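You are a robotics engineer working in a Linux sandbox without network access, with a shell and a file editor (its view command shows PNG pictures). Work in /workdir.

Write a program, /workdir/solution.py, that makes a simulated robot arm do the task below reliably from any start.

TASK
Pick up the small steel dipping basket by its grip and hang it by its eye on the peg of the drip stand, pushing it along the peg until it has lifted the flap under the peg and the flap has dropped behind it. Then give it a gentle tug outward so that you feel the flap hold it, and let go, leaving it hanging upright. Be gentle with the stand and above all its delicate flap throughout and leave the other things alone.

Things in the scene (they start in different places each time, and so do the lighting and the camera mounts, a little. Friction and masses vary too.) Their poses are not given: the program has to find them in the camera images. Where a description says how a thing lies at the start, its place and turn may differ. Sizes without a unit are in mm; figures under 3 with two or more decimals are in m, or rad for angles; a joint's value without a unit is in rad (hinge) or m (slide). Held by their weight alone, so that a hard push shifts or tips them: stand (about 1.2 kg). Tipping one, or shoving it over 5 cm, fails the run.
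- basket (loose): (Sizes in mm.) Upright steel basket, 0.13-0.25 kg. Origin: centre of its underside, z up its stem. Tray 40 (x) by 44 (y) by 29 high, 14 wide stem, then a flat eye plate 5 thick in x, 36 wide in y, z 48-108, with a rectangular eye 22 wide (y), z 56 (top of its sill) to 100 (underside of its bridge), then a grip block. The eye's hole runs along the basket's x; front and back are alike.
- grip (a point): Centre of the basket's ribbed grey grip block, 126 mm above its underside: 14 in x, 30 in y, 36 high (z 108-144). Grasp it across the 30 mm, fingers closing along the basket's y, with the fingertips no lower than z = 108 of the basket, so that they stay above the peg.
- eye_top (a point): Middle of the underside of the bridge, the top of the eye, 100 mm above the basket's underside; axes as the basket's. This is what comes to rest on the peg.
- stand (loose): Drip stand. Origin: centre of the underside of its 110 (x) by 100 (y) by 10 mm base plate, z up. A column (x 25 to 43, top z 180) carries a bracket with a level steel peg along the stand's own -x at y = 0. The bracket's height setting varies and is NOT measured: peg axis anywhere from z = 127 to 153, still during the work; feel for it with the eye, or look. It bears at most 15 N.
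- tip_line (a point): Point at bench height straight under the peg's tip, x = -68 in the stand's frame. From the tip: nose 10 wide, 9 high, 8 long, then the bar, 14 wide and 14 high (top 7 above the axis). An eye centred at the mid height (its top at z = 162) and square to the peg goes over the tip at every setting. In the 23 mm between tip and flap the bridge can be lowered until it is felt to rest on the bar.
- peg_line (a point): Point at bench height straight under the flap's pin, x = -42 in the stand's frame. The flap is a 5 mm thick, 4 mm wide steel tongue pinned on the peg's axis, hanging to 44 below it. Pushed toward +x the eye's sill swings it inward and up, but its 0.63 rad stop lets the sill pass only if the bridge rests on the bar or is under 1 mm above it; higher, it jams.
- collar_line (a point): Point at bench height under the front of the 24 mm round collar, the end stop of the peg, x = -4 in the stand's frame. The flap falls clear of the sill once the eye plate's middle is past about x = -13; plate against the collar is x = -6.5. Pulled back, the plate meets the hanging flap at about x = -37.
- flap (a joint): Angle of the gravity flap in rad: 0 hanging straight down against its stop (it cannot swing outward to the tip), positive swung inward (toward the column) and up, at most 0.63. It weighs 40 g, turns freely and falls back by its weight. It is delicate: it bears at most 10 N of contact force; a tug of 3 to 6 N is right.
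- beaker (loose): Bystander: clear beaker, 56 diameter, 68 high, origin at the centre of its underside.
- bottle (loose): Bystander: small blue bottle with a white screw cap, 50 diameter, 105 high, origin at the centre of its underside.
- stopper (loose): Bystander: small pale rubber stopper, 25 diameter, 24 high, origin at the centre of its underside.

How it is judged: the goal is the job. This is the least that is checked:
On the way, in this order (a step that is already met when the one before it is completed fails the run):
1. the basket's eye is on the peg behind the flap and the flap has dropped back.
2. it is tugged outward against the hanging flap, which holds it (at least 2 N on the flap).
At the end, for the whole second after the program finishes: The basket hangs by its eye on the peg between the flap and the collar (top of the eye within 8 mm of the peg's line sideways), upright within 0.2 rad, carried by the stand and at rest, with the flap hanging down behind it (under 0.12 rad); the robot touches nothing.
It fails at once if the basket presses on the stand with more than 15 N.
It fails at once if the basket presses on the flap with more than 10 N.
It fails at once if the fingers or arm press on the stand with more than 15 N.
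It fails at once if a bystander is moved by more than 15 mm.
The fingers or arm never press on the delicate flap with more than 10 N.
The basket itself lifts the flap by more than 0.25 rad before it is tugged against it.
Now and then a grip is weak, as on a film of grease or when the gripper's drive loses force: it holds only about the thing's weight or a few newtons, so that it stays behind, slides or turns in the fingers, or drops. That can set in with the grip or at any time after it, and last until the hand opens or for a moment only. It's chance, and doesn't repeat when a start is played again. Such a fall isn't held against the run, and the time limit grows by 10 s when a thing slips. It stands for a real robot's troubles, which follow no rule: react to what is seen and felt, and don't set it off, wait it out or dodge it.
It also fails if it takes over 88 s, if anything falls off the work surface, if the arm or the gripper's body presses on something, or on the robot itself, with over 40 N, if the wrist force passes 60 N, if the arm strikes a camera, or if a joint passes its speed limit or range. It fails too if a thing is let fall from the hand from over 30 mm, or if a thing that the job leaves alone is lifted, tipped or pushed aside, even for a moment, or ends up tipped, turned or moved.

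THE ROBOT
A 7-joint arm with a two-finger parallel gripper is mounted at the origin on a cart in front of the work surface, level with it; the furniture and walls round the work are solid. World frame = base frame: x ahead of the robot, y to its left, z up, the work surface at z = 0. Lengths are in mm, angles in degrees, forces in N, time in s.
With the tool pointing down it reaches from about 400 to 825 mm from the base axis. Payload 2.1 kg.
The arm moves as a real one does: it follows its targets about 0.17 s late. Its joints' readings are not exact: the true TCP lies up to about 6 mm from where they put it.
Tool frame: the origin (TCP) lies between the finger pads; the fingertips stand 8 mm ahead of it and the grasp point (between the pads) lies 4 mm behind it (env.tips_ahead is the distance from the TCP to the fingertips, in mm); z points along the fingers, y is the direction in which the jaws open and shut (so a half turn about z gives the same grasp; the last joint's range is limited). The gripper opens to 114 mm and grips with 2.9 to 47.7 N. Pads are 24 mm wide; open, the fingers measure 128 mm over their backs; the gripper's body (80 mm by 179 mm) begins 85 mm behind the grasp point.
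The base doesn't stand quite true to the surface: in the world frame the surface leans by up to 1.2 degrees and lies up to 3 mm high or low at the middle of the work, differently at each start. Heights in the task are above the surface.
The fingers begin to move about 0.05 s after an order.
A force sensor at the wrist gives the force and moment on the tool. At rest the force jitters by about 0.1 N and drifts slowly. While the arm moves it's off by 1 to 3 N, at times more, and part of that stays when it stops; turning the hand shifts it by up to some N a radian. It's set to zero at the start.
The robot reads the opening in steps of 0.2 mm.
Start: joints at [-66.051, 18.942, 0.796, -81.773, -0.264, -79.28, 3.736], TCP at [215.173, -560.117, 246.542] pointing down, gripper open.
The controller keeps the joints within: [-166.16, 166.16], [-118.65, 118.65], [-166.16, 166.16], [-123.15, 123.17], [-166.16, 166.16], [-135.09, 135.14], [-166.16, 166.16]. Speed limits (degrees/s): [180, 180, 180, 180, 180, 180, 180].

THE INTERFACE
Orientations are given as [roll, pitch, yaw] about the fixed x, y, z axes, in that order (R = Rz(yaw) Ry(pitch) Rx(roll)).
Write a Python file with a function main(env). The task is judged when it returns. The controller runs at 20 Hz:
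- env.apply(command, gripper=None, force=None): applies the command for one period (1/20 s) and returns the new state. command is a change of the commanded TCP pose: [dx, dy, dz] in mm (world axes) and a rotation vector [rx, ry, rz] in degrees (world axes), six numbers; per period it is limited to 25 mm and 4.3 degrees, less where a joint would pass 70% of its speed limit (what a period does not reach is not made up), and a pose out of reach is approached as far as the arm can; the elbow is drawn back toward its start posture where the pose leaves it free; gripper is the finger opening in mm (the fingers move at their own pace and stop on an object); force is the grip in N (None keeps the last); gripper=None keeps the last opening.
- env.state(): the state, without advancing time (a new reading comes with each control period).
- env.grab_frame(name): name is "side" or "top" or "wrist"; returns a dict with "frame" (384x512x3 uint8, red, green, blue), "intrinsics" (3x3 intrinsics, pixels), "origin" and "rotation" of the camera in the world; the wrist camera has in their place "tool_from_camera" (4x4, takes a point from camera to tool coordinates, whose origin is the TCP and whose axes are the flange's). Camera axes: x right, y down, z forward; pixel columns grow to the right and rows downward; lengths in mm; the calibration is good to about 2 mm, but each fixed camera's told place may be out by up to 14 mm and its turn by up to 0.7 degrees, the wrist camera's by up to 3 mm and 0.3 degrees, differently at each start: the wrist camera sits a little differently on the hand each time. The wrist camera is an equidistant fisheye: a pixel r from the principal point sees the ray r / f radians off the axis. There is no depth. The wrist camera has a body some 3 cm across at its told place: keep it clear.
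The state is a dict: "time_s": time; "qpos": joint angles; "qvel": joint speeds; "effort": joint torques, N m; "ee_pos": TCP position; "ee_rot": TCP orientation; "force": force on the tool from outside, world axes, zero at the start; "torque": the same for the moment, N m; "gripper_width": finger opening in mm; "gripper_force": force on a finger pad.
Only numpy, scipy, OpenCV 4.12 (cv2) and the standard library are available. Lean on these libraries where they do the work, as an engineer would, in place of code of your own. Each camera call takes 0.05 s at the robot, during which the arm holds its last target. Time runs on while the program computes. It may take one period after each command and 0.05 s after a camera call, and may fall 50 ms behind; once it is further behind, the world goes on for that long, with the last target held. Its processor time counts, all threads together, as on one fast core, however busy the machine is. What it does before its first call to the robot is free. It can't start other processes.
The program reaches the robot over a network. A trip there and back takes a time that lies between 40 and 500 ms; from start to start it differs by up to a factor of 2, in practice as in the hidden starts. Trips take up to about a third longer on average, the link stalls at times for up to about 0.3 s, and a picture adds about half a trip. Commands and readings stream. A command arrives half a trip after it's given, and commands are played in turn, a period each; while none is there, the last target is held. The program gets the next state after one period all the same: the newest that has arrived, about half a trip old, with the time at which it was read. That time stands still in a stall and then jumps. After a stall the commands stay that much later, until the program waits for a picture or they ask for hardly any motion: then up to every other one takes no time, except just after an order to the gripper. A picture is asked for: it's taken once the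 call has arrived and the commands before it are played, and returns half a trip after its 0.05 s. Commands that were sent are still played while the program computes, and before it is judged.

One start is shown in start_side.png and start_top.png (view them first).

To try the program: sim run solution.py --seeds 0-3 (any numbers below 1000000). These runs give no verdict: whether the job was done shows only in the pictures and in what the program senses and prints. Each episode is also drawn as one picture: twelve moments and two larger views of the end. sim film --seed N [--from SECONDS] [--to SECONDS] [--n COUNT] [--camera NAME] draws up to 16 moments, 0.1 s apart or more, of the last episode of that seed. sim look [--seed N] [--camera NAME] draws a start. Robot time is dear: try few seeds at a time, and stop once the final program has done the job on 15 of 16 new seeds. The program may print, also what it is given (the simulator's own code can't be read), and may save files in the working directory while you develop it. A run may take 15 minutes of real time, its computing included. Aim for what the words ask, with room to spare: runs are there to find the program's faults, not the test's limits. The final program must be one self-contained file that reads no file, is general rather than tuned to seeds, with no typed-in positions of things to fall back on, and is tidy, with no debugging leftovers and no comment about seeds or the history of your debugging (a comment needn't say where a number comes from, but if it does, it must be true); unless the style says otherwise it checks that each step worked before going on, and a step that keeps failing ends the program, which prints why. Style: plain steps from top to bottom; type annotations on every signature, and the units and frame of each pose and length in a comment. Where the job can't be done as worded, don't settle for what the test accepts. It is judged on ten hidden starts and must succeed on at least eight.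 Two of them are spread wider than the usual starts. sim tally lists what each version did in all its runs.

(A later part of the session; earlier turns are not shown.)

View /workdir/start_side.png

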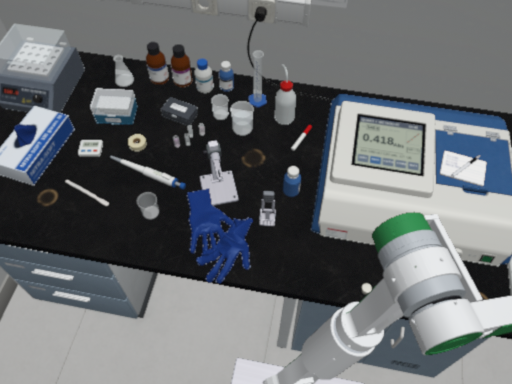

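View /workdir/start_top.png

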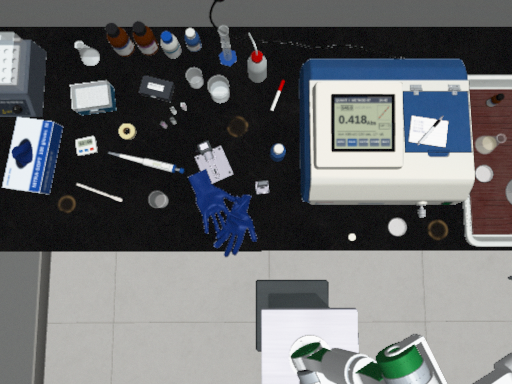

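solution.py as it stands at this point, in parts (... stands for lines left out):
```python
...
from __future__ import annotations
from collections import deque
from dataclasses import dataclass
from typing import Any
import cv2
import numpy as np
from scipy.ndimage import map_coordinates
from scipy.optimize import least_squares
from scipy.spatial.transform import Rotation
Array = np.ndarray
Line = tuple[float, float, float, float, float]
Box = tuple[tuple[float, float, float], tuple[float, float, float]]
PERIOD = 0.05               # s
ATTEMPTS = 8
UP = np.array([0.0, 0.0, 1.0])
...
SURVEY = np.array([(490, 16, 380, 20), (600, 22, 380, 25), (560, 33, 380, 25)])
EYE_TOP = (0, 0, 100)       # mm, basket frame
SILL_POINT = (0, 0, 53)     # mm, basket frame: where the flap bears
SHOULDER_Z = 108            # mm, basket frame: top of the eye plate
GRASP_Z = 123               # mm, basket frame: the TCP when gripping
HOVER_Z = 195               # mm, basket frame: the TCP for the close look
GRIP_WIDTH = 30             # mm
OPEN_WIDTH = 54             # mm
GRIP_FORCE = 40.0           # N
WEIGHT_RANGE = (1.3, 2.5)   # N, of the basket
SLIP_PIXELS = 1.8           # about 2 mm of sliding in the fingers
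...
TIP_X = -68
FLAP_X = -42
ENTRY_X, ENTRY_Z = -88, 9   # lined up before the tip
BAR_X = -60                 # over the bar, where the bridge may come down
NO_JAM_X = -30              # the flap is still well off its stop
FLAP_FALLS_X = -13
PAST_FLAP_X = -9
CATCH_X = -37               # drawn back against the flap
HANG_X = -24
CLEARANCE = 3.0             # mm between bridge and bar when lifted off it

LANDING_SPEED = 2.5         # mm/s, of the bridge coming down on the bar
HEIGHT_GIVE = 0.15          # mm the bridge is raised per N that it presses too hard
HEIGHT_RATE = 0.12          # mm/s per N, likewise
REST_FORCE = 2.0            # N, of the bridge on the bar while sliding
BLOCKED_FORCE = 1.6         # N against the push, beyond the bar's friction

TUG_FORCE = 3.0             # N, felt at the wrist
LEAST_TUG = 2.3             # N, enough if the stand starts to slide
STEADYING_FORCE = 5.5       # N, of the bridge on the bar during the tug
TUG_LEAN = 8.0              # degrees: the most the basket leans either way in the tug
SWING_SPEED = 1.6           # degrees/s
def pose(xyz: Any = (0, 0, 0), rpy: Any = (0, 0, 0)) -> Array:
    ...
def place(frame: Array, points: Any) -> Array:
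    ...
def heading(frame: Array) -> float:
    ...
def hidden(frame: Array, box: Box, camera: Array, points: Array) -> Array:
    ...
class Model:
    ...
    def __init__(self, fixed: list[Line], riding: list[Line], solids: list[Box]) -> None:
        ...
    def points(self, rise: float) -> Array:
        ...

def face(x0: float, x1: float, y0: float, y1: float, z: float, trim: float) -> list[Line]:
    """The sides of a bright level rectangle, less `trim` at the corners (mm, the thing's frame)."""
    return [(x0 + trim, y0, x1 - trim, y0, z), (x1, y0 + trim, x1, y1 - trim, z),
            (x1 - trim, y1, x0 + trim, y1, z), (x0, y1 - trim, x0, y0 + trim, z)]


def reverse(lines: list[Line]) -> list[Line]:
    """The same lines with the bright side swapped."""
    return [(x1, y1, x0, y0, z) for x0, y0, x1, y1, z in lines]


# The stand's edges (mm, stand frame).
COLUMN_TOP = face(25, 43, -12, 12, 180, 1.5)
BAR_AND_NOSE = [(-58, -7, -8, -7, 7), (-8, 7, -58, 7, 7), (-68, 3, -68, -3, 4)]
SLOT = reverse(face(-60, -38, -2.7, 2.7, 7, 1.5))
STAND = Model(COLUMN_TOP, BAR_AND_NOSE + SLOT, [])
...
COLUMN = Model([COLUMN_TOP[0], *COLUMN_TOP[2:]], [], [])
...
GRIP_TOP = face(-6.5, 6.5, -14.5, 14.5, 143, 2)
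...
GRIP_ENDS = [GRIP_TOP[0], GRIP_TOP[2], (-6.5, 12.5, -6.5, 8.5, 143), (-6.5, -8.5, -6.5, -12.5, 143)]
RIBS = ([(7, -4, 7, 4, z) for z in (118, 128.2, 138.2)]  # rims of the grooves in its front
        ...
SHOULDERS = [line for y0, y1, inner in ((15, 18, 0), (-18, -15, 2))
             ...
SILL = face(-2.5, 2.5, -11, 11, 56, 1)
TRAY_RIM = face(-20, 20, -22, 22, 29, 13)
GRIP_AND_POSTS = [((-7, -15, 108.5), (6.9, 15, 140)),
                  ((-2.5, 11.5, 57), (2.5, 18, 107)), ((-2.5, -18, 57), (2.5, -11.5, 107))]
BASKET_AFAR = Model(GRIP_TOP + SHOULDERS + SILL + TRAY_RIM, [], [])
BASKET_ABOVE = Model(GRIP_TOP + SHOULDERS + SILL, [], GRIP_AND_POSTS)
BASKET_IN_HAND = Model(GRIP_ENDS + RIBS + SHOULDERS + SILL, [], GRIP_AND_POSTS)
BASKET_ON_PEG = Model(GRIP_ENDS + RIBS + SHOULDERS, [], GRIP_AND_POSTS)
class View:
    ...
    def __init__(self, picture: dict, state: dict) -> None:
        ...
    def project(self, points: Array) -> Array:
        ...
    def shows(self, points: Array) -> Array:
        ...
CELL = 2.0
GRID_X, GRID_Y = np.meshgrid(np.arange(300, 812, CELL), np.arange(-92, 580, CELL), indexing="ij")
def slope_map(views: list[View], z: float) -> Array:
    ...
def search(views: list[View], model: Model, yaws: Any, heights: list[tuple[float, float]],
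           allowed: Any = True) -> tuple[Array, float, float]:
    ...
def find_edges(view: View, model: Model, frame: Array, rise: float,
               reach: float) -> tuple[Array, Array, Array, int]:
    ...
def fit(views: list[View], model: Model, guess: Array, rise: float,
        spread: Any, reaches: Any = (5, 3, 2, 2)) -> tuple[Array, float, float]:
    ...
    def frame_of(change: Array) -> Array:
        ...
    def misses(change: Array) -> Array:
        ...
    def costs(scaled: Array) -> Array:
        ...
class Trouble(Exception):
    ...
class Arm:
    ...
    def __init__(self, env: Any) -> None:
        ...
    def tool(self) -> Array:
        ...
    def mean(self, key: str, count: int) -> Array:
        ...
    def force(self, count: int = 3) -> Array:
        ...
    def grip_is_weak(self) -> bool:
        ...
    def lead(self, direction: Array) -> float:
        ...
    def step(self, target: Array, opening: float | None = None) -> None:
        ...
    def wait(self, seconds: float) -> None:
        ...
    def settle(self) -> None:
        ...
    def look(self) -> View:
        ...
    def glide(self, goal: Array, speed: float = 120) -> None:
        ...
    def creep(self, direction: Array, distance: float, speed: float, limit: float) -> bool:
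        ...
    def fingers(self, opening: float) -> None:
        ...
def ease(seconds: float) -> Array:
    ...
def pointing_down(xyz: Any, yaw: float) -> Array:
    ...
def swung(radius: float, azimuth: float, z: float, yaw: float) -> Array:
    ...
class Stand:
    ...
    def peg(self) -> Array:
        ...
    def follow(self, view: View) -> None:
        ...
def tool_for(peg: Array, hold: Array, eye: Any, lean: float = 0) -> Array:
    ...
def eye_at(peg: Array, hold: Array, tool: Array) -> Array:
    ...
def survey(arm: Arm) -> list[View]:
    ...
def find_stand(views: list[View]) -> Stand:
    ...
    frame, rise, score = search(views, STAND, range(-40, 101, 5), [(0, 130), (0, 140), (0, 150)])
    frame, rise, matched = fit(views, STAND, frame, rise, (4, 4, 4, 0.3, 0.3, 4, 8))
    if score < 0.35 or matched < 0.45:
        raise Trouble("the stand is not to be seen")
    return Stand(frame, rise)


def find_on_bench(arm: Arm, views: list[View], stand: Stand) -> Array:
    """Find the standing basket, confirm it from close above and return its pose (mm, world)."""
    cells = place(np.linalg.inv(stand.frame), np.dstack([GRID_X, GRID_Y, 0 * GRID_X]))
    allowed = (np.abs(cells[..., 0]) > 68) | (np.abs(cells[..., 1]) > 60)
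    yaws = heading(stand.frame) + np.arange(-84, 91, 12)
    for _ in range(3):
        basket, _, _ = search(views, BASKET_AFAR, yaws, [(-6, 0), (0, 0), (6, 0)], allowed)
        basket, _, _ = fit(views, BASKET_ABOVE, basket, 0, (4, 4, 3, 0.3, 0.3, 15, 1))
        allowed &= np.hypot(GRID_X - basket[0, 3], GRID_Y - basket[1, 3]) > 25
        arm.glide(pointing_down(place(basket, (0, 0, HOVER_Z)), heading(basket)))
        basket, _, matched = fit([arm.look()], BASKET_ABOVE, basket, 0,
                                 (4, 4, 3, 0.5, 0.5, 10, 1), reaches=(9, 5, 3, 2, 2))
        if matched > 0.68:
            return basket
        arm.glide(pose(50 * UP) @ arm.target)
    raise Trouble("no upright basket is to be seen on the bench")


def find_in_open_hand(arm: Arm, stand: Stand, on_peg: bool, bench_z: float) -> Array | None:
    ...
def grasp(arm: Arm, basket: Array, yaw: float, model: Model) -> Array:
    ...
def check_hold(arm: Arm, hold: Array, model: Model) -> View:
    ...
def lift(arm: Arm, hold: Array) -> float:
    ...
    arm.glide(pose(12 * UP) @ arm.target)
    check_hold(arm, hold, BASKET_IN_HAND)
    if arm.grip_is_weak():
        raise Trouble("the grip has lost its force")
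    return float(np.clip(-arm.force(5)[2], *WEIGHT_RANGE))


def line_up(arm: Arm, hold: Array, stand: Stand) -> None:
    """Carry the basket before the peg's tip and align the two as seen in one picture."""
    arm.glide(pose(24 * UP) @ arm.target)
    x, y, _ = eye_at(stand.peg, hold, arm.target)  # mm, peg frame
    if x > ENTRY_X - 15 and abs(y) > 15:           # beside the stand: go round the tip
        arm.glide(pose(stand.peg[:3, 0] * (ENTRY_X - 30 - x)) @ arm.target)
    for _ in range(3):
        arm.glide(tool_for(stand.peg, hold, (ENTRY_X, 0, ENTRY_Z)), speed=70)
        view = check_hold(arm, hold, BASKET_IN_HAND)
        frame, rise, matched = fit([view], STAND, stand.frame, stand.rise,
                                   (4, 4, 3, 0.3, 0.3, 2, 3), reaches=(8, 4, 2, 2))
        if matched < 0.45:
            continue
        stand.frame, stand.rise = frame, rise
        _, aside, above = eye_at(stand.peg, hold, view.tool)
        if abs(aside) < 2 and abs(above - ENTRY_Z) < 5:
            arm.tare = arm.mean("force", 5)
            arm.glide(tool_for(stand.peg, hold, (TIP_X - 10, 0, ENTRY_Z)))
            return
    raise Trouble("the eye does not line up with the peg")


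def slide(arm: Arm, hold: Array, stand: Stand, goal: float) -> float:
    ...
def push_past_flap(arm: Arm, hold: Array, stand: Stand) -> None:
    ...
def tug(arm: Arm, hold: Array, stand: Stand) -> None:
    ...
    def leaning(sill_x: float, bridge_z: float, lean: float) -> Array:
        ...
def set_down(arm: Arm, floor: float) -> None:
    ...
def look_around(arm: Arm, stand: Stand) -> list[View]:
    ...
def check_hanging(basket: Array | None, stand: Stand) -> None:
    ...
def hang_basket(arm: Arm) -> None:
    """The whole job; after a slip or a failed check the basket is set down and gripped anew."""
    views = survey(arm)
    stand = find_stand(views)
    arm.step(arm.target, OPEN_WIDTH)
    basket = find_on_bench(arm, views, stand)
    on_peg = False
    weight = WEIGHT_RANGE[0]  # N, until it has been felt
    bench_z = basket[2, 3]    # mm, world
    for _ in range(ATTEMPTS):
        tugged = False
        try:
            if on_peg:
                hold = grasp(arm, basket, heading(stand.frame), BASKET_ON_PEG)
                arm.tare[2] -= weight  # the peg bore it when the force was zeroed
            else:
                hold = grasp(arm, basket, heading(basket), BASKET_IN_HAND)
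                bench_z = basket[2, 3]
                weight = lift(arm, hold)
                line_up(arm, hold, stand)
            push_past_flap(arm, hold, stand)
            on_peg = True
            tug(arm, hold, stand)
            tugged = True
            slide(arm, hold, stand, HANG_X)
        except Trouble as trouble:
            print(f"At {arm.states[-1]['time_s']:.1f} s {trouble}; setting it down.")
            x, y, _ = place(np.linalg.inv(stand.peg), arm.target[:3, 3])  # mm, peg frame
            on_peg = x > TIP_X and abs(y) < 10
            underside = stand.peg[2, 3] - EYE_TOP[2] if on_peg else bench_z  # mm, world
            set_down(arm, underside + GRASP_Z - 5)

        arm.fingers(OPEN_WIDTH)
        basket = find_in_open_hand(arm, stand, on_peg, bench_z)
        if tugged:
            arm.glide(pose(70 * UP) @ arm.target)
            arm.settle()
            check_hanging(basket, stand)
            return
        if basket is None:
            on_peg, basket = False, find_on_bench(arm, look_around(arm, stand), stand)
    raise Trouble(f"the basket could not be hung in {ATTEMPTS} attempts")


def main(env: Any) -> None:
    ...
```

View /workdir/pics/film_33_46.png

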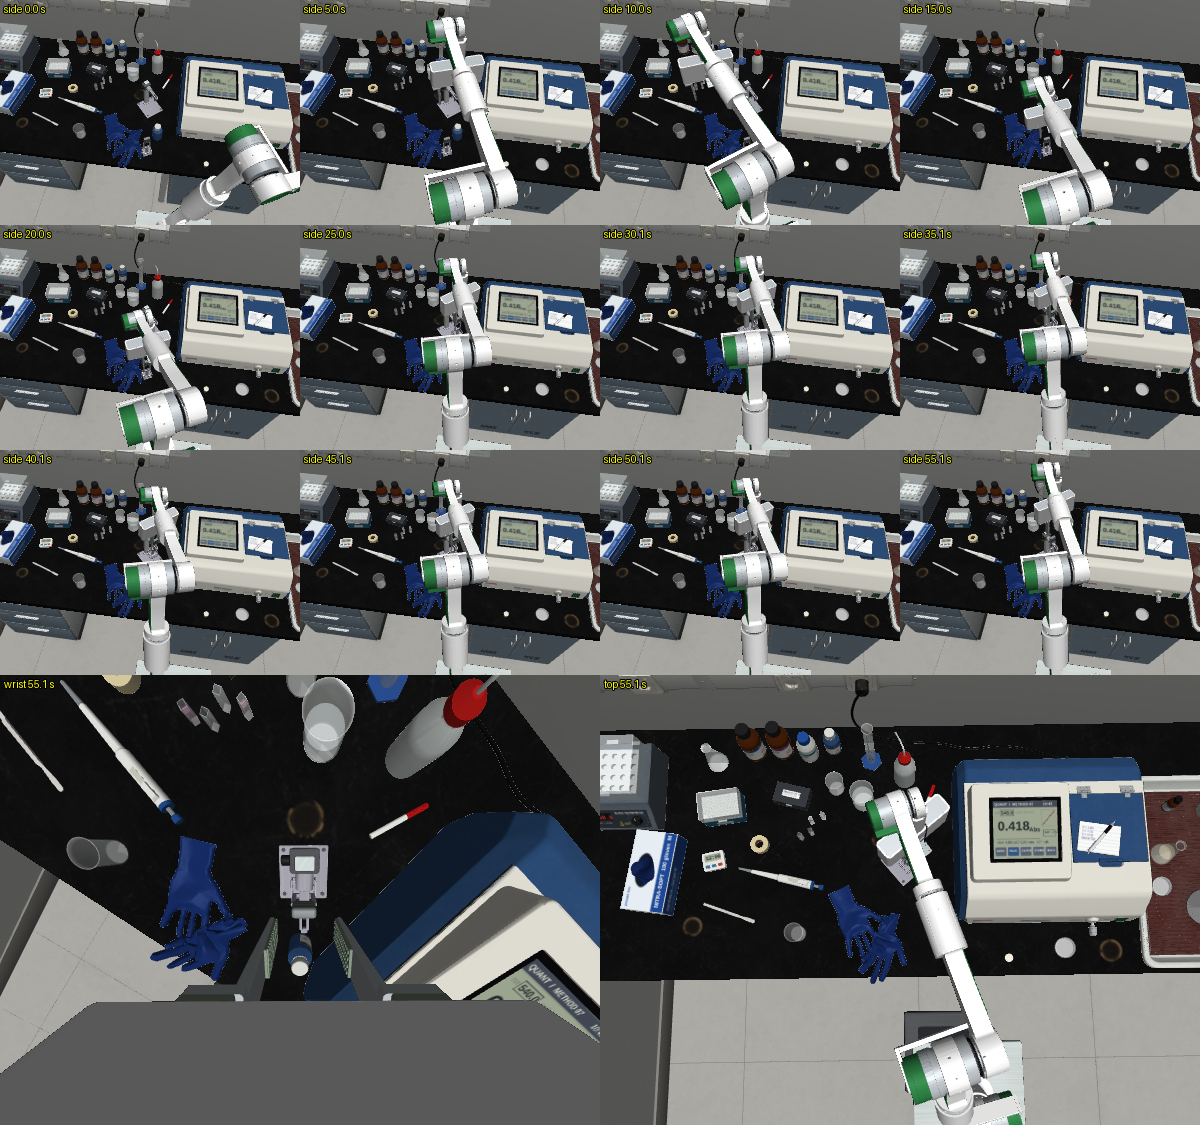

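```bash
cd /workdir && ls d | wc -l; ls -t d | head -100 | tr '\n' ' '; cat > t17.py <<'E'
import pickle,glob,cv2,numpy as np
import dev
from dev import *
out={}
for f in sorted(glob.glob('d/r_*.pkl')):
    shots,log=pickle.load(open(f,'rb'))
    if len(shots)<3: continue
    views=[View(s,s['state']) for s in shots[:3]]
    try: st=find_stand(views)
    except Exception as e: print(f,e); continue
    key=(round(st.frame[0,3]/3),round(st.frame[1,3]/3),round(heading(st.frame)/2))
    if any(np.abs(np.array(key)-k).max()<=1 for k in out): continue
    out[key]=(f,shots[:4],st.frame,st.rise)
    print(f,st.frame[:2,3].round(),round(heading(st.frame)))
pickle.dump(list(out.values()),open('surv.pkl','wb'))
E
python3 t17.py
```

```text
53
r_21652.38.pkl r_21484.30.pkl r_21483.95.pkl r_21363.12.pkl r_20909.43.pkl r_20813.56.pkl r_20809.09.pkl r_20806.08.pkl r_20802.31.pkl r_20724.27.pkl r_20524.51.pkl r_20355.92.pkl r_20243.73.pkl r_20114.16.pkl r_20104.35.pkl r_20102.26.pkl r_20101.14.pkl r_20031.57.pkl r_20029.24.pkl r_20023.80.pkl r_20023.56.pkl r_19780.24.pkl r_19773.89.pkl r_19771.66.pkl r_19721.79.pkl r_19708.53.pkl r_19649.37.pkl r_19628.85.pkl r_19618.88.pkl r_19616.10.pkl r_19352.64.pkl r_19291.97.pkl r_19037.54.pkl r_19017.90.pkl r_18962.71.pkl r_18961.02.pkl r_18947.93.pkl r_18940.00.pkl r_18848.35.pkl r_17980.72.pkl e3_1799217541.18.pkl e3_1799217539.63.pkl e3_1799217535.23.pkl e3_1799217533.52.pkl e3_1799217517.51.pkl e3_1799217517.08.pkl e3_1799217516.58.pkl e3_1799217513.72.pkl e2.pkl e1_1.pkl e1_0.pkl g1799216951.662.pkl g1799216951.380.pkl d/r_17980.72.pkl [550. 355.] 39
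d/r_18848.35.pkl [579. 303.] 22
d/r_18940.00.pkl [641. 265.] 37
d/r_18947.93.pkl [633. 257.] 22
d/r_18961.02.pkl [569. 235.] 28
d/r_18962.71.pkl [513. 245.] 31
d/r_19017.90.pkl [649. 235.] 39
d/r_19037.54.pkl [555. 269.] 23
d/r_19616.10.pkl [655. 316.] 46
d/r_19618.88.pkl [582. 314.] 41
d/r_19628.85.pkl [637. 186.] 46
d/r_19649.37.pkl [656. 289.] 21
d/r_19708.53.pkl [598. 208.] 50
d/r_19721.79.pkl [689. 174.] 40
d/r_19771.66.pkl [524. 236.] 45
d/r_19780.24.pkl [614. 244.] 22
d/r_20023.56.pkl [604. 285.] 41
d/r_20031.57.pkl [626. 223.] 38
d/r_20101.14.pkl [540. 244.] 19
d/r_20102.26.pkl [514. 359.] 49
d/r_20104.35.pkl [544. 318.] 26
d/r_20114.16.pkl [597. 339.] 48
d/r_20355.92.pkl [663. 245.] 37
d/r_20524.51.pkl [530. 419.] 26
d/r_20802.31.pkl [665. 238.] 30
d/r_20813.56.pkl [608. 286.] 42
d/r_20909.43.pkl [603. 285.] 26
d/r_21363.12.pkl [662. 230.] 20
d/r_21483.95.pkl [620. 359.] 31
d/r_21484.30.pkl [691. 191.] 50
```

```bash
cd /workdir && cat > t18.py <<'E'
import pickle,cv2,numpy as np
from dev import *
S=pickle.load(open('surv.pkl','rb'))
import sys
tiles=[]
for i in map(int,sys.argv[1].split(',')):
    tiles.append(np.hstack([s['frame'][:310,:,::-1] for s in S[i][1][:3]]))
cv2.imwrite('v.png',np.vstack(tiles))
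E
python3 t18.py 8,13,23,29
```

View /workdir/v.png

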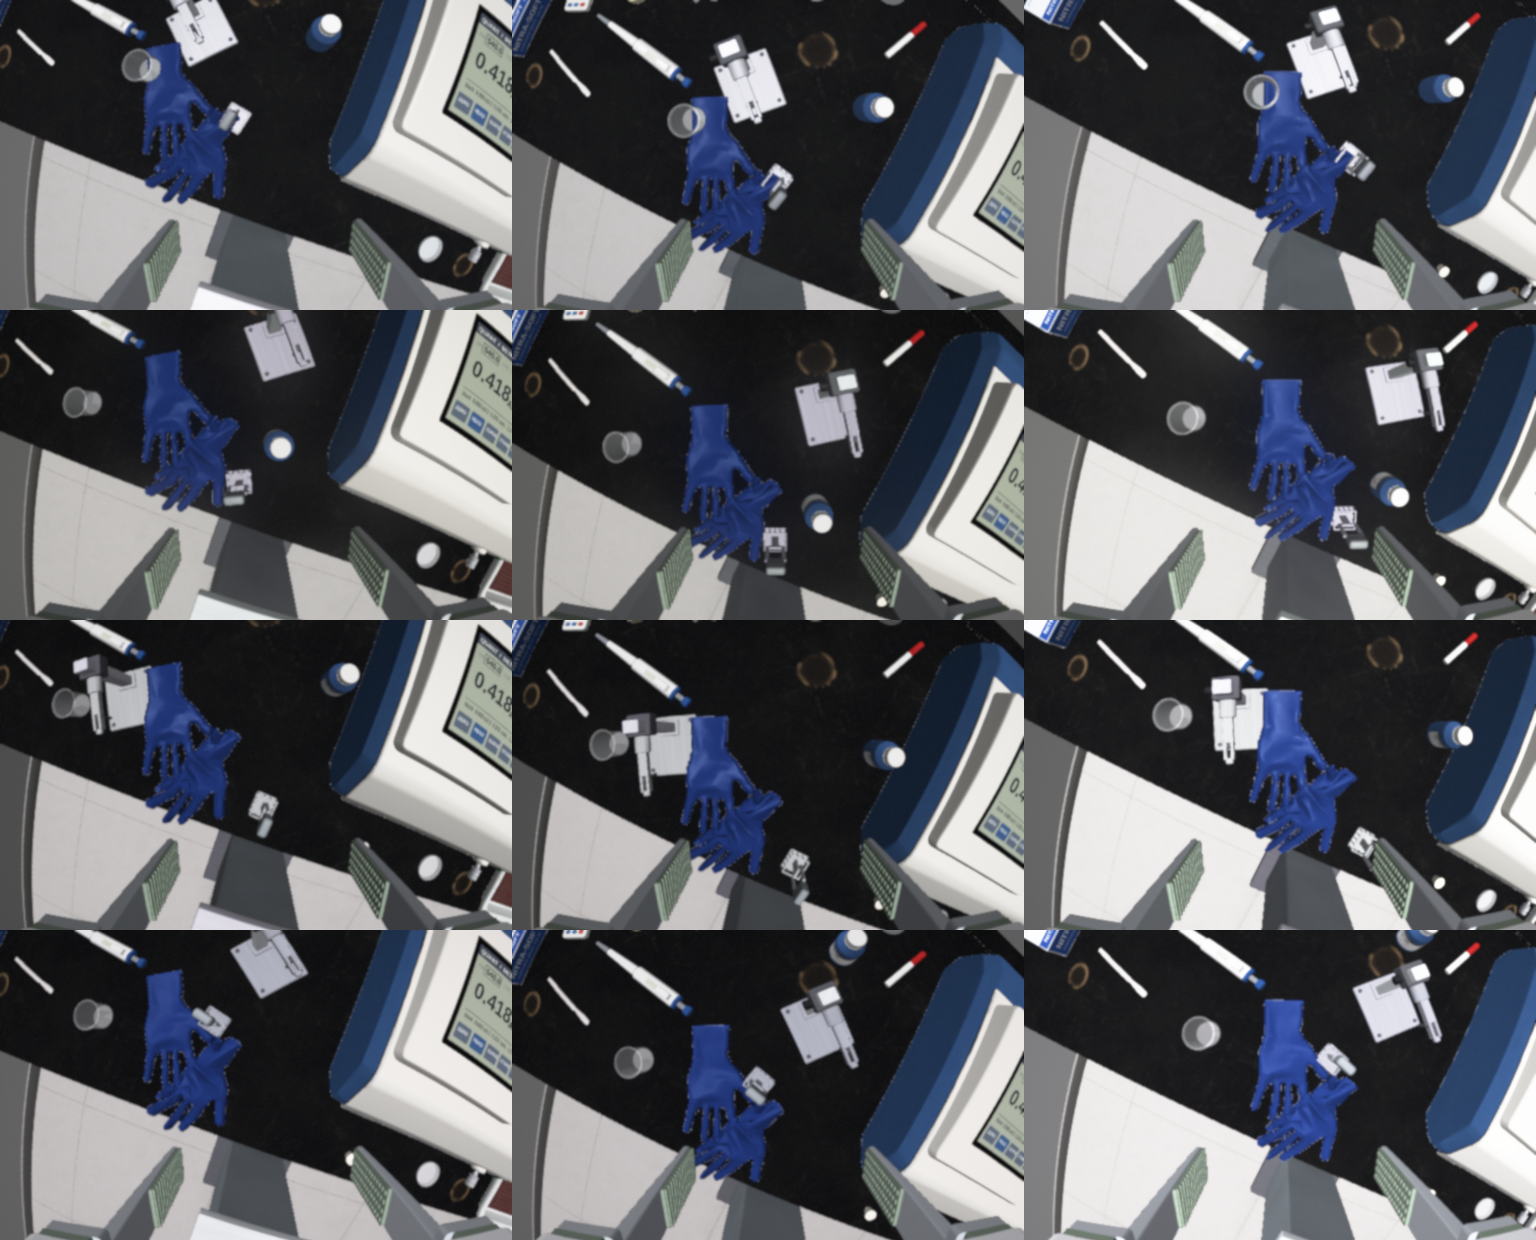

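```bash
cd /workdir && cat > t19.py <<'E'
import pickle,cv2,numpy as np,time
from dev import *
cv2.setNumThreads(1)
S=pickle.load(open('surv.pkl','rb'))
def ring(r,z):
    c=[(r*np.cos(a),r*np.sin(a)) for a in np.linspace(0,2*np.pi,17)]
    return [(*p,*q,z) for p,q in zip(c,c[1:])]
for f,shots,fr,rise in S[:4]:
    views=[View(s,s['state']) for s in shots[:3]]
    print([(r,round(float(search(views,Model(ring(r,105),[],[]),[0],[(0,0)])[2]),2)) for r in (12,13,14,15,16,17,18)],[(r,round(float(search(views,Model(ring(r,68),[],[]),[0],[(0,0)])[2]),2)) for r in (26,27,28,29,30)])
inv=np.linalg.inv
for f,shots,fr,rise in S:
    views=[View(s,s['state']) for s in shots[:3]]
    o=[]
    t=time.process_time()
    for r,z in ((15,105),(28,68)):
        m=Model(ring(r,z),[],[])
        p,_,s=search(views,m,[0],[(0,0)])
        p2,_,s2=search(views,m,[0],[(0,0)],np.hypot(GRID_X-p[0,3],GRID_Y-p[1,3])>30)
        o.append(f"{p[:2,3].round()} {s:.2f} rel {place(inv(fr),p[:3,3])[:2].round()} 2nd {p2[:2,3].round()} {s2:.2f}")
    b=View(shots[3],shots[3]['state']).tool[:3,3]
    print(f[4:12],' | '.join(o),'| basket',place(inv(fr),b)[:2].round(),round(time.process_time()-t,2))
E
python3 t19.py
```

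```text
[(12, 0.79), (13, 0.84), (14, 0.94), (15, 0.95), (16, 0.96), (17, 0.95), (18, 0.91)] [(26, 0.48), (27, 0.45), (28, 0.68), (29, 0.78), (30, 0.8)]
[(12, 0.72), (13, 0.76), (14, 0.91), (15, 0.93), (16, 0.95), (17, 0.96), (18, 0.94)] [(26, 0.54), (27, 0.5), (28, 0.59), (29, 0.77), (30, 0.83)]
[(12, 0.75), (13, 0.8), (14, 0.93), (15, 0.95), (16, 0.96), (17, 0.96), (18, 0.94)] [(26, 0.53), (27, 0.46), (28, 0.68), (29, 0.8), (30, 0.83)]
[(12, 0.77), (13, 0.82), (14, 0.94), (15, 0.95), (16, 0.96), (17, 0.96), (18, 0.94)] [(26, 0.56), (27, 0.54), (28, 0.69), (29, 0.8), (30, 0.81)]
17980.72 [720.  82.] 0.95 rel [ -41. -319.] 2nd [434. -74.] 0.47 | [510. 516.] 0.68 rel [ 72. 150.] 2nd [502. 176.] 0.43 | basket [-157. -115.] 0.11
18848.35 [690. 104.] 0.93 rel [  29. -226.] 2nd [432. 114.] 0.44 | [524. 470.] 0.59 rel [ 11. 176.] 2nd [692. 100.] 0.45 | basket [-191. -118.] 0.11
18940.00 [692. 138.] 0.95 rel [ -37. -132.] 2nd [678. 290.] 0.54 | [468. 448.] 0.68 rel [-27. 251.] 2nd [696. 134.] 0.40 | basket [-229.   47.] 0.11
18947.93 [712.  98.] 0.95 rel [  14. -177.] 2nd [502. -32.] 0.42 | [476. 464.] 0.69 rel [-68. 251.] 2nd [714.  94.] 0.48 | basket [-188.   49.] 0.1
18961.02 [664. 140.] 0.95 rel [  40. -128.] 2nd [426.  64.] 0.51 | [530. 458.] 0.73 rel [ 68. 216.] 2nd [454. 100.] 0.48 | basket [-188.  -80.] 0.11
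18962.71 [692.  68.] 0.95 rel [  62. -244.] 2nd [406. -20.] 0.45 | [432. 456.] 0.50 rel [ 39. 223.] 2nd [452. 134.] 0.47 | basket [-126.  -69.] 0.11
19017.90 [698.  72.] 0.95 rel [ -65. -157.] 2nd [704. 242.] 0.45 | [502. 484.] 0.56 rel [ 45. 285.] 2nd [702.  68.] 0.48 | basket [-169.   12.] 0.11
19037.54 [706. 106.] 0.95 rel [  77. -209.] 2nd [500. -36.] 0.42 | [446. 468.] 0.69 rel [-23. 225.] 2nd [710. 102.] 0.46 | basket [-172.   10.] 0.11
19616.10 [714. 104.] 0.94 rel [-110. -190.] 2nd [698. 350.] 0.61 | [556. 384.] 0.73 rel [-20. 119.] 2nd [716. 100.] 0.48 | basket [-179.   15.] 0.11
19618.88 [652.  86.] 0.94 rel [ -98. -218.] 2nd [502. -36.] 0.41 | [514. 454.] 0.65 rel [ 41. 150.] 2nd [582. 278.] 0.44 | basket [-140.  -63.] 0.12
19628.85 [718. 100.] 0.93 rel [  -5. -118.] 2nd [432.  -8.] 0.46 | [476. 460.] 0.68 rel [ 83. 307.] 2nd [722.  96.] 0.42 | basket [-261.   17.] 0.11
19649.37 [642.  76.] 0.95 rel [ -90. -193.] 2nd [704. 310.] 0.56 | [480. 442.] 0.75 rel [-109.  207.] 2nd [458.  84.] 0.45 | basket [-275. -131.] 0.11
19708.53 [698. 120.] 0.95 rel [  -4. -133.] 2nd [584. 240.] 0.42 | [478. 514.] 0.70 rel [157. 288.] 2nd [712. 110.] 0.41 | basket [-143.  151.] 0.11
19721.79 [516. 116.] 0.96 rel [-170.   65.] 2nd [738. 182.] 0.57 | [480. 494.] 0.73 rel [ 42. 380.] 2nd [444. 166.] 0.40 | basket [-215.  154.] 0.11
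19771.66 [654. 136.] 0.94 rel [  22. -163.] 2nd [426.  78.] 0.52 | [460. 478.] 0.67 rel [125. 217.] 2nd [450. 108.] 0.52 | basket [-165.  -43.] 0.11
19780.24 [696.  76.] 0.95 rel [  13. -187.] 2nd [536. 120.] 0.43 | [424. 466.] 0.69 rel [-91. 278.] 2nd [700.  72.] 0.43 | basket [-111.  -79.] 0.11
20023.56 [642.  78.] 0.95 rel [-108. -181.] 2nd [418. 220.] 0.50 | [498. 490.] 0.70 rel [ 54. 224.] 2nd [644.  72.] 0.45 | basket [-175.   65.] 0.11
20031.57 [702.  98.] 0.96 rel [ -19. -145.] 2nd [502. -26.] 0.42 | [472. 494.] 0.48 rel [ 48. 308.] 2nd [704.  94.] 0.43 | basket [-157.  101.] 0.11
20101.14 [694. 120.] 0.90 rel [ 104. -168.] 2nd [414. -26.] 0.44 | [492. 506.] 0.64 rel [ 41. 263.] 2nd [710. 110.] 0.39 | basket [-132.   11.] 0.12
20102.26 [662.  60.] 0.93 rel [-131. -307.] 2nd [434. -70.] 0.46 | [430. 148.] 0.47 rel [-215.  -73.] 2nd [442. 500.] 0.47 | basket [-237.  -68.] 0.17
20104.35 [688. 116.] 0.95 rel [  40. -245.] 2nd [430.  76.] 0.52 | [450. 486.] 0.73 rel [ -9. 192.] 2nd [692. 112.] 0.50 | basket [-193. -161.] 0.19
20114.16 [708.  90.] 0.95 rel [-112. -248.] 2nd [442. -54.] 0.47 | [474. 500.] 0.68 rel [ 38. 199.] 2nd [712.  86.] 0.42 | basket [-184.   26.] 0.18
20355.92 [704. 130.] 0.95 rel [ -36. -117.] 2nd [704. 268.] 0.59 | [548. 512.] 0.63 rel [ 68. 282.] 2nd [706. 128.] 0.47 | basket [-245.  -33.] 0.16
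20524.51 [682.  62.] 0.95 rel [ -22. -387.] 2nd [530. 440.] 0.44 | [492. 528.] 0.66 rel [ 14. 115.] 2nd [432. 120.] 0.53 | basket [-239. -229.] 0.11
20802.31 [704.  70.] 0.95 rel [ -49. -165.] 2nd [712. 252.] 0.60 | [480. 484.] 0.59 rel [-39. 306.] 2nd [540. 114.] 0.47 | basket [-182.  -65.] 0.11
20813.56 [688. 110.] 0.94 rel [ -57. -184.] 2nd [504. -32.] 0.40 | [474. 446.] 0.74 rel [  6. 209.] 2nd [496. 102.] 0.44 | basket [-225.  -69.] 0.11
20909.43 [666.  94.] 0.95 rel [ -25. -200.] 2nd [504. -24.] 0.42 | [570. 518.] 0.62 rel [ 71. 224.] 2nd [668.  92.] 0.40 | basket [-114.  -72.] 0.16
21363.12 [710.  94.] 0.95 rel [  -1. -144.] 2nd [714. 236.] 0.48 | [424. 496.] 0.64 rel [-132.  332.] 2nd [442. 110.] 0.52 | basket [-268.  -48.] 0.19
21483.95 [714.  84.] 0.93 rel [ -62. -284.] 2nd [526. 172.] 0.46 | [718.  80.] 0.46 rel [ -61. -289.] 2nd [534. 180.] 0.39 | basket [-167. -108.] 0.11
21484.30 [732. 210.] 0.58 rel [ 40. -20.] 2nd [502. -34.] 0.42 | [498. 472.] 0.72 rel [ 93. 328.] 2nd [552. 246.] 0.50 | basket [-49. 143.] 0.13
```

```bash
cd /workdir && cat > e_by.py <<'E'
from ed import *
rep('''CLEARANCE = 3.0             # mm between bridge and bar when lifted off it
''','''CLEARANCE = 3.0             # mm between bridge and bar when lifted off it

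TRAY_REACH = (20, 22)       # mm, basket frame: half the tray's size in x and y
BERTH = 20                  # mm wanted between the carried tray and other things
STAND_DISCS = [(-20, 0, 28), (25, 0, 28)]  # x, y, radius (mm, peg frame) to steer round
''')
rep('''def reverse(lines''','''def ring(radius: float, z: float) -> list[Line]:
    """The outline of a bright level disc about the origin (mm, the thing's frame)."""
    corners = [(radius * np.cos(a), radius * np.sin(a)) for a in np.linspace(0, 2 * np.pi, 17)]
    return [(*start, *end, z) for start, end in zip(corners, corners[1:])]


def reverse(lines''')
rep('''GRIP_FOOT + SHOULDERS, [], GRIP_AND_POSTS)
''','''GRIP_FOOT + SHOULDERS, [], GRIP_AND_POSTS)

# The bystanders too tall to carry the basket over: top edge, radius (mm), least score to be believed.
BOTTLE = (Model(ring(16, 105), [], []), 25, 0.72)
BEAKER = (Model(ring(30, 68), [], []), 28, 0.6)
''')
rep('''def find_on_bench(''','''def find_bystanders(views: list[View]) -> list[tuple[Array, float]]:
    """Foot (mm, world) and radius (mm) of each tall bystander on the searched part of the bench."""
    bystanders = []
    for model, radius, least_score in (BOTTLE, BEAKER):
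        frame, _, score = search(views, model, [0], [(0, 0)])
        print("DBG bystander", frame[:2, 3], round(float(score), 2))
        if score > least_score:
            bystanders.append((frame[:3, 3], radius))
    return bystanders


def find_on_bench(''')
between('''def line_up(''','''    for _ in range(3):
        arm.glide(tool_for(stand.peg, hold, (ENTRY_X, 0, ENTRY_Z)), speed=70)''','''def way_round(start: Array, goal: Array, discs: Array) -> Array:
    """Corner of the shortest two-legged way that gives the discs (x, y, radius) a wide berth.

    All are in mm in the peg frame, seen from above, with the tray square to that frame.
    """
    corners = np.vstack([goal, np.mgrid[-350:-50:10, -250:251:10].reshape(2, -1).T])
    shares = np.linspace(0, 1, 30)[:, None, None]
    points = np.vstack([end + shares * (corners - end) for end in (start, goal)])
    apart = np.maximum(np.abs(points[:, :, None] - discs[:, :2]) - TRAY_REACH, 0)
    gaps = np.linalg.norm(apart, axis=-1).min(0) - discs[:, 2]
    length = np.linalg.norm(corners - start, axis=1) + np.linalg.norm(corners - goal, axis=1)
    best = np.argmin(length + 20 * np.maximum(BERTH - gaps, 0).sum(1))
    print("DBG way", start, corners[best], gaps[best])
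    if gaps[best].min() < 0:
        raise Trouble("a bystander bars the way to the peg")
    return corners[best]


def carry(arm: Arm, hold: Array, stand: Stand, bystanders: list[tuple[Array, float]]) -> None:
    """Turn the basket square to the peg and carry it, low, round whatever is in its way."""
    start = eye_at(stand.peg, hold, arm.target)  # mm, peg frame
    discs = [(*place(np.linalg.inv(stand.peg), foot)[:2], radius) for foot, radius in bystanders]
    corner = way_round(start[:2], np.array([ENTRY_X, 0]), np.array(STAND_DISCS + discs))
    arm.glide(tool_for(stand.peg, hold, start + 24 * UP))
    arm.glide(tool_for(stand.peg, hold, (*corner, ENTRY_Z)), speed=70)


def line_up(arm: Arm, hold: Array, stand: Stand) -> None:
    """Bring the eye before the peg's tip and align the two as seen in one picture."""
''')
rep('''    stand = find_stand(views)
    arm.step(arm.target, OPEN_WIDTH)
''','''    stand = find_stand(views)
    arm.step(arm.target, OPEN_WIDTH)
    bystanders = find_bystanders(views)
''')
rep('''                line_up(arm, hold, stand)
''','''                carry(arm, hold, stand, bystanders)
                line_up(arm, hold, stand)
''')
save()
E
cat ed.py; cp dev.py dev_before_by.py; python3 e_by.py; grep -n -A12 '^def line_up' dev.py
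cat > t20.py <<'E'
import pickle,cv2,numpy as np,time
from dev import *
import dev
np.set_printoptions(precision=0,suppress=True)
cv2.setNumThreads(1)
S=pickle.load(open('surv.pkl','rb'))
inv=np.linalg.inv
for f,shots,fr,rise in S:
    views=[View(s,s['state']) for s in shots[:3]]
    o=[]
    for m,_,_ in (BOTTLE,BEAKER):
        p,_,s=search(views,m,[0],[(0,0)])
        p2,_,s2=search(views,m,[0],[(0,0)],np.hypot(GRID_X-p[0,3],GRID_Y-p[1,3])>30)
        o.append(f"{s:.2f} {s2:.2f}")
    dev.print=lambda *a:None
    by=find_bystanders(views)
    dev.print=lambda *a:o.append(' '.join(map(str,a[1:])))
    b=View(shots[3],shots[3]['state']).tool[:3,3]
    t=time.process_time()
    way_round(place(inv(fr),b)[:2],np.array([ENTRY_X,0]),np.array(STAND_DISCS+[(*place(inv(fr),q)[:2],r) for q,r in by]))
    print(f[4:12],' | '.join(o),round(time.process_time()-t,3))
E
python3 t20.py
```

```text
s=open('dev.py').read()
def rep(a,b):
    global s
    assert a in s,a
    s=s.replace(a,b)
def between(a,b,new):
    global s
    i=s.index(a); j=s.index(b,i); s=s[:i]+new+s[j:]
def save(): open('dev.py','w').write(s)
657:def line_up(arm: Arm, hold: Array, stand: Stand) -> None:
658-    """Bring the eye before the peg's tip and align the two as seen in one picture."""
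659-    for _ in range(3):
660-        arm.glide(tool_for(stand.peg, hold, (ENTRY_X, 0, ENTRY_Z)), speed=70)
661-        view = check_hold(arm, hold, BASKET_IN_HAND)
662-        frame, rise, matched = fit([view], STAND, stand.frame, stand.rise,
663-                                   (4, 4, 3, 0.3, 0.3, 2, 3), reaches=(8, 4, 2, 2))
664-        if matched < 0.45:
665-            continue
666-        stand.frame, stand.rise = frame, rise
667-        _, aside, above = eye_at(stand.peg, hold, view.tool)
668-        print("DBG lineup", pp(frame), round(rise, 1), round(matched, 2), eye_at(stand.peg, hold, view.tool))
669-        if abs(aside) < 2 and abs(above - ENTRY_Z) < 5:
17980.72 0.96 0.43 | 0.80 0.36 | [-157. -115.] [-88   0] [ 20.  65. 182. 163.] 0.031
18848.35 0.95 0.46 | 0.83 0.41 | [-191. -118.] [-88   0] [ 20.  65. 184. 145.] 0.014
18940.00 0.96 0.56 | 0.83 0.37 | [-229.   47.] [-88   0] [ 20.  65.  89. 202.] 0.02
18947.93 0.96 0.44 | 0.81 0.40 | [-188.   49.] [-88   0] [ 20.  65. 150. 178.] 0.018
18961.02 0.96 0.53 | 0.85 0.42 | [-188.  -80.] [-88   0] [ 20.  65. 126. 209.] 0.014
18962.71 0.96 0.44 | 0.78 0.43 | [-126.  -69.] [-88   0] [ 20.  65. 202. 200.] 0.014
19017.90 0.96 0.50 | 0.80 0.37 | [-169.   12.] [-88   0] [ 20.  65. 112. 258.] 0.014
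19037.54 0.96 0.41 | 0.81 0.37 | [-172.   10.] [-88   0] [ 20.  65. 213. 180.] 0.013
19616.10 0.96 0.58 | 0.85 0.38 | [-179.   15.] [-88   0] [ 20.  65. 143.  80.] 0.013
19618.88 0.96 0.41 | 0.83 0.39 | [-140.  -63.] [-88   0] [ 20.  65. 110. 140.] 0.014
19628.85 0.96 0.45 | 0.82 0.37 | [-261.   17.] [-88   0] [ 20.  65.  90. 297.] 0.013
19649.37 0.96 0.56 | 0.85 0.39 | [-275. -131.] [-88   0] [ 20.  65. 102. 157.] 0.014
19708.53 0.96 0.42 | 0.77 0.36 | [-143.  151.] [-88   0] [ 20.  65. 104. 275.] 0.012
19721.79 0.97 0.61 | 0.81 0.37 | [-215.  154.] [-110  130] [ 20.  65.  22. 235.] 0.015
19771.66 0.96 0.55 | 0.80 0.43 | [-165.  -43.] [-88   0] [ 20.  65. 142. 246.] 0.013
19780.24 0.96 0.41 | 0.79 0.35 | [-111.  -79.] [-88   0] [ 20.  65. 109. 228.] 0.014
20023.56 0.96 0.48 | 0.78 0.38 | [-175.   65.] [-88   0] [ 20.  65. 136. 207.] 0.015
20031.57 0.97 0.41 | 0.77 0.35 | [-157.  101.] [-88   0] [ 20.  65. 108. 233.] 0.014
20101.14 0.92 0.43 | 0.79 0.40 | [-132.   11.] [-88   0] [ 20.  65. 201. 236.] 0.013
20102.26 0.95 0.48 | 0.76 0.42 | [-237.  -68.] [-88   0] [ 20.  65. 208. 151.] 0.013
20104.35 0.96 0.51 | 0.80 0.38 | [-193. -161.] [-88   0] [ 20.  65. 187. 152.] 0.013
20114.16 0.96 0.43 | 0.80 0.34 | [-184.   26.] [-88   0] [ 20.  65. 204. 180.] 0.014
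20355.92 0.96 0.60 | 0.80 0.41 | [-245.  -33.] [-88   0] [ 20.  65.  75. 265.] 0.014
20524.51 0.96 0.42 | 0.78 0.48 | [-239. -229.] [-88   0] [ 20.  65. 215.  98.] 0.019
20802.31 0.96 0.61 | 0.79 0.40 | [-182.  -65.] [-88   0] [ 20.  65. 103. 259.] 0.02
20813.56 0.96 0.41 | 0.81 0.39 | [-225.  -69.] [-88   0] [ 20.  65. 125. 173.] 0.021
20909.43 0.96 0.42 | 0.79 0.32 | [-114.  -72.] [-88   0] [ 20.  65. 101. 217.] 0.02
21363.12 0.96 0.48 | 0.78 0.43 | [-268.  -48.] [-88   0] [ 20.  65. 114. 283.] 0.022
21483.95 0.95 0.42 | 0.36 0.34 | [-167. -108.] [-88   0] [ 20.  65. 150.] 0.014
21484.30 0.61 0.42 | 0.83 0.45 | [-49. 143.] [-90  30] [ 20.  64. 175.] 0.012
```

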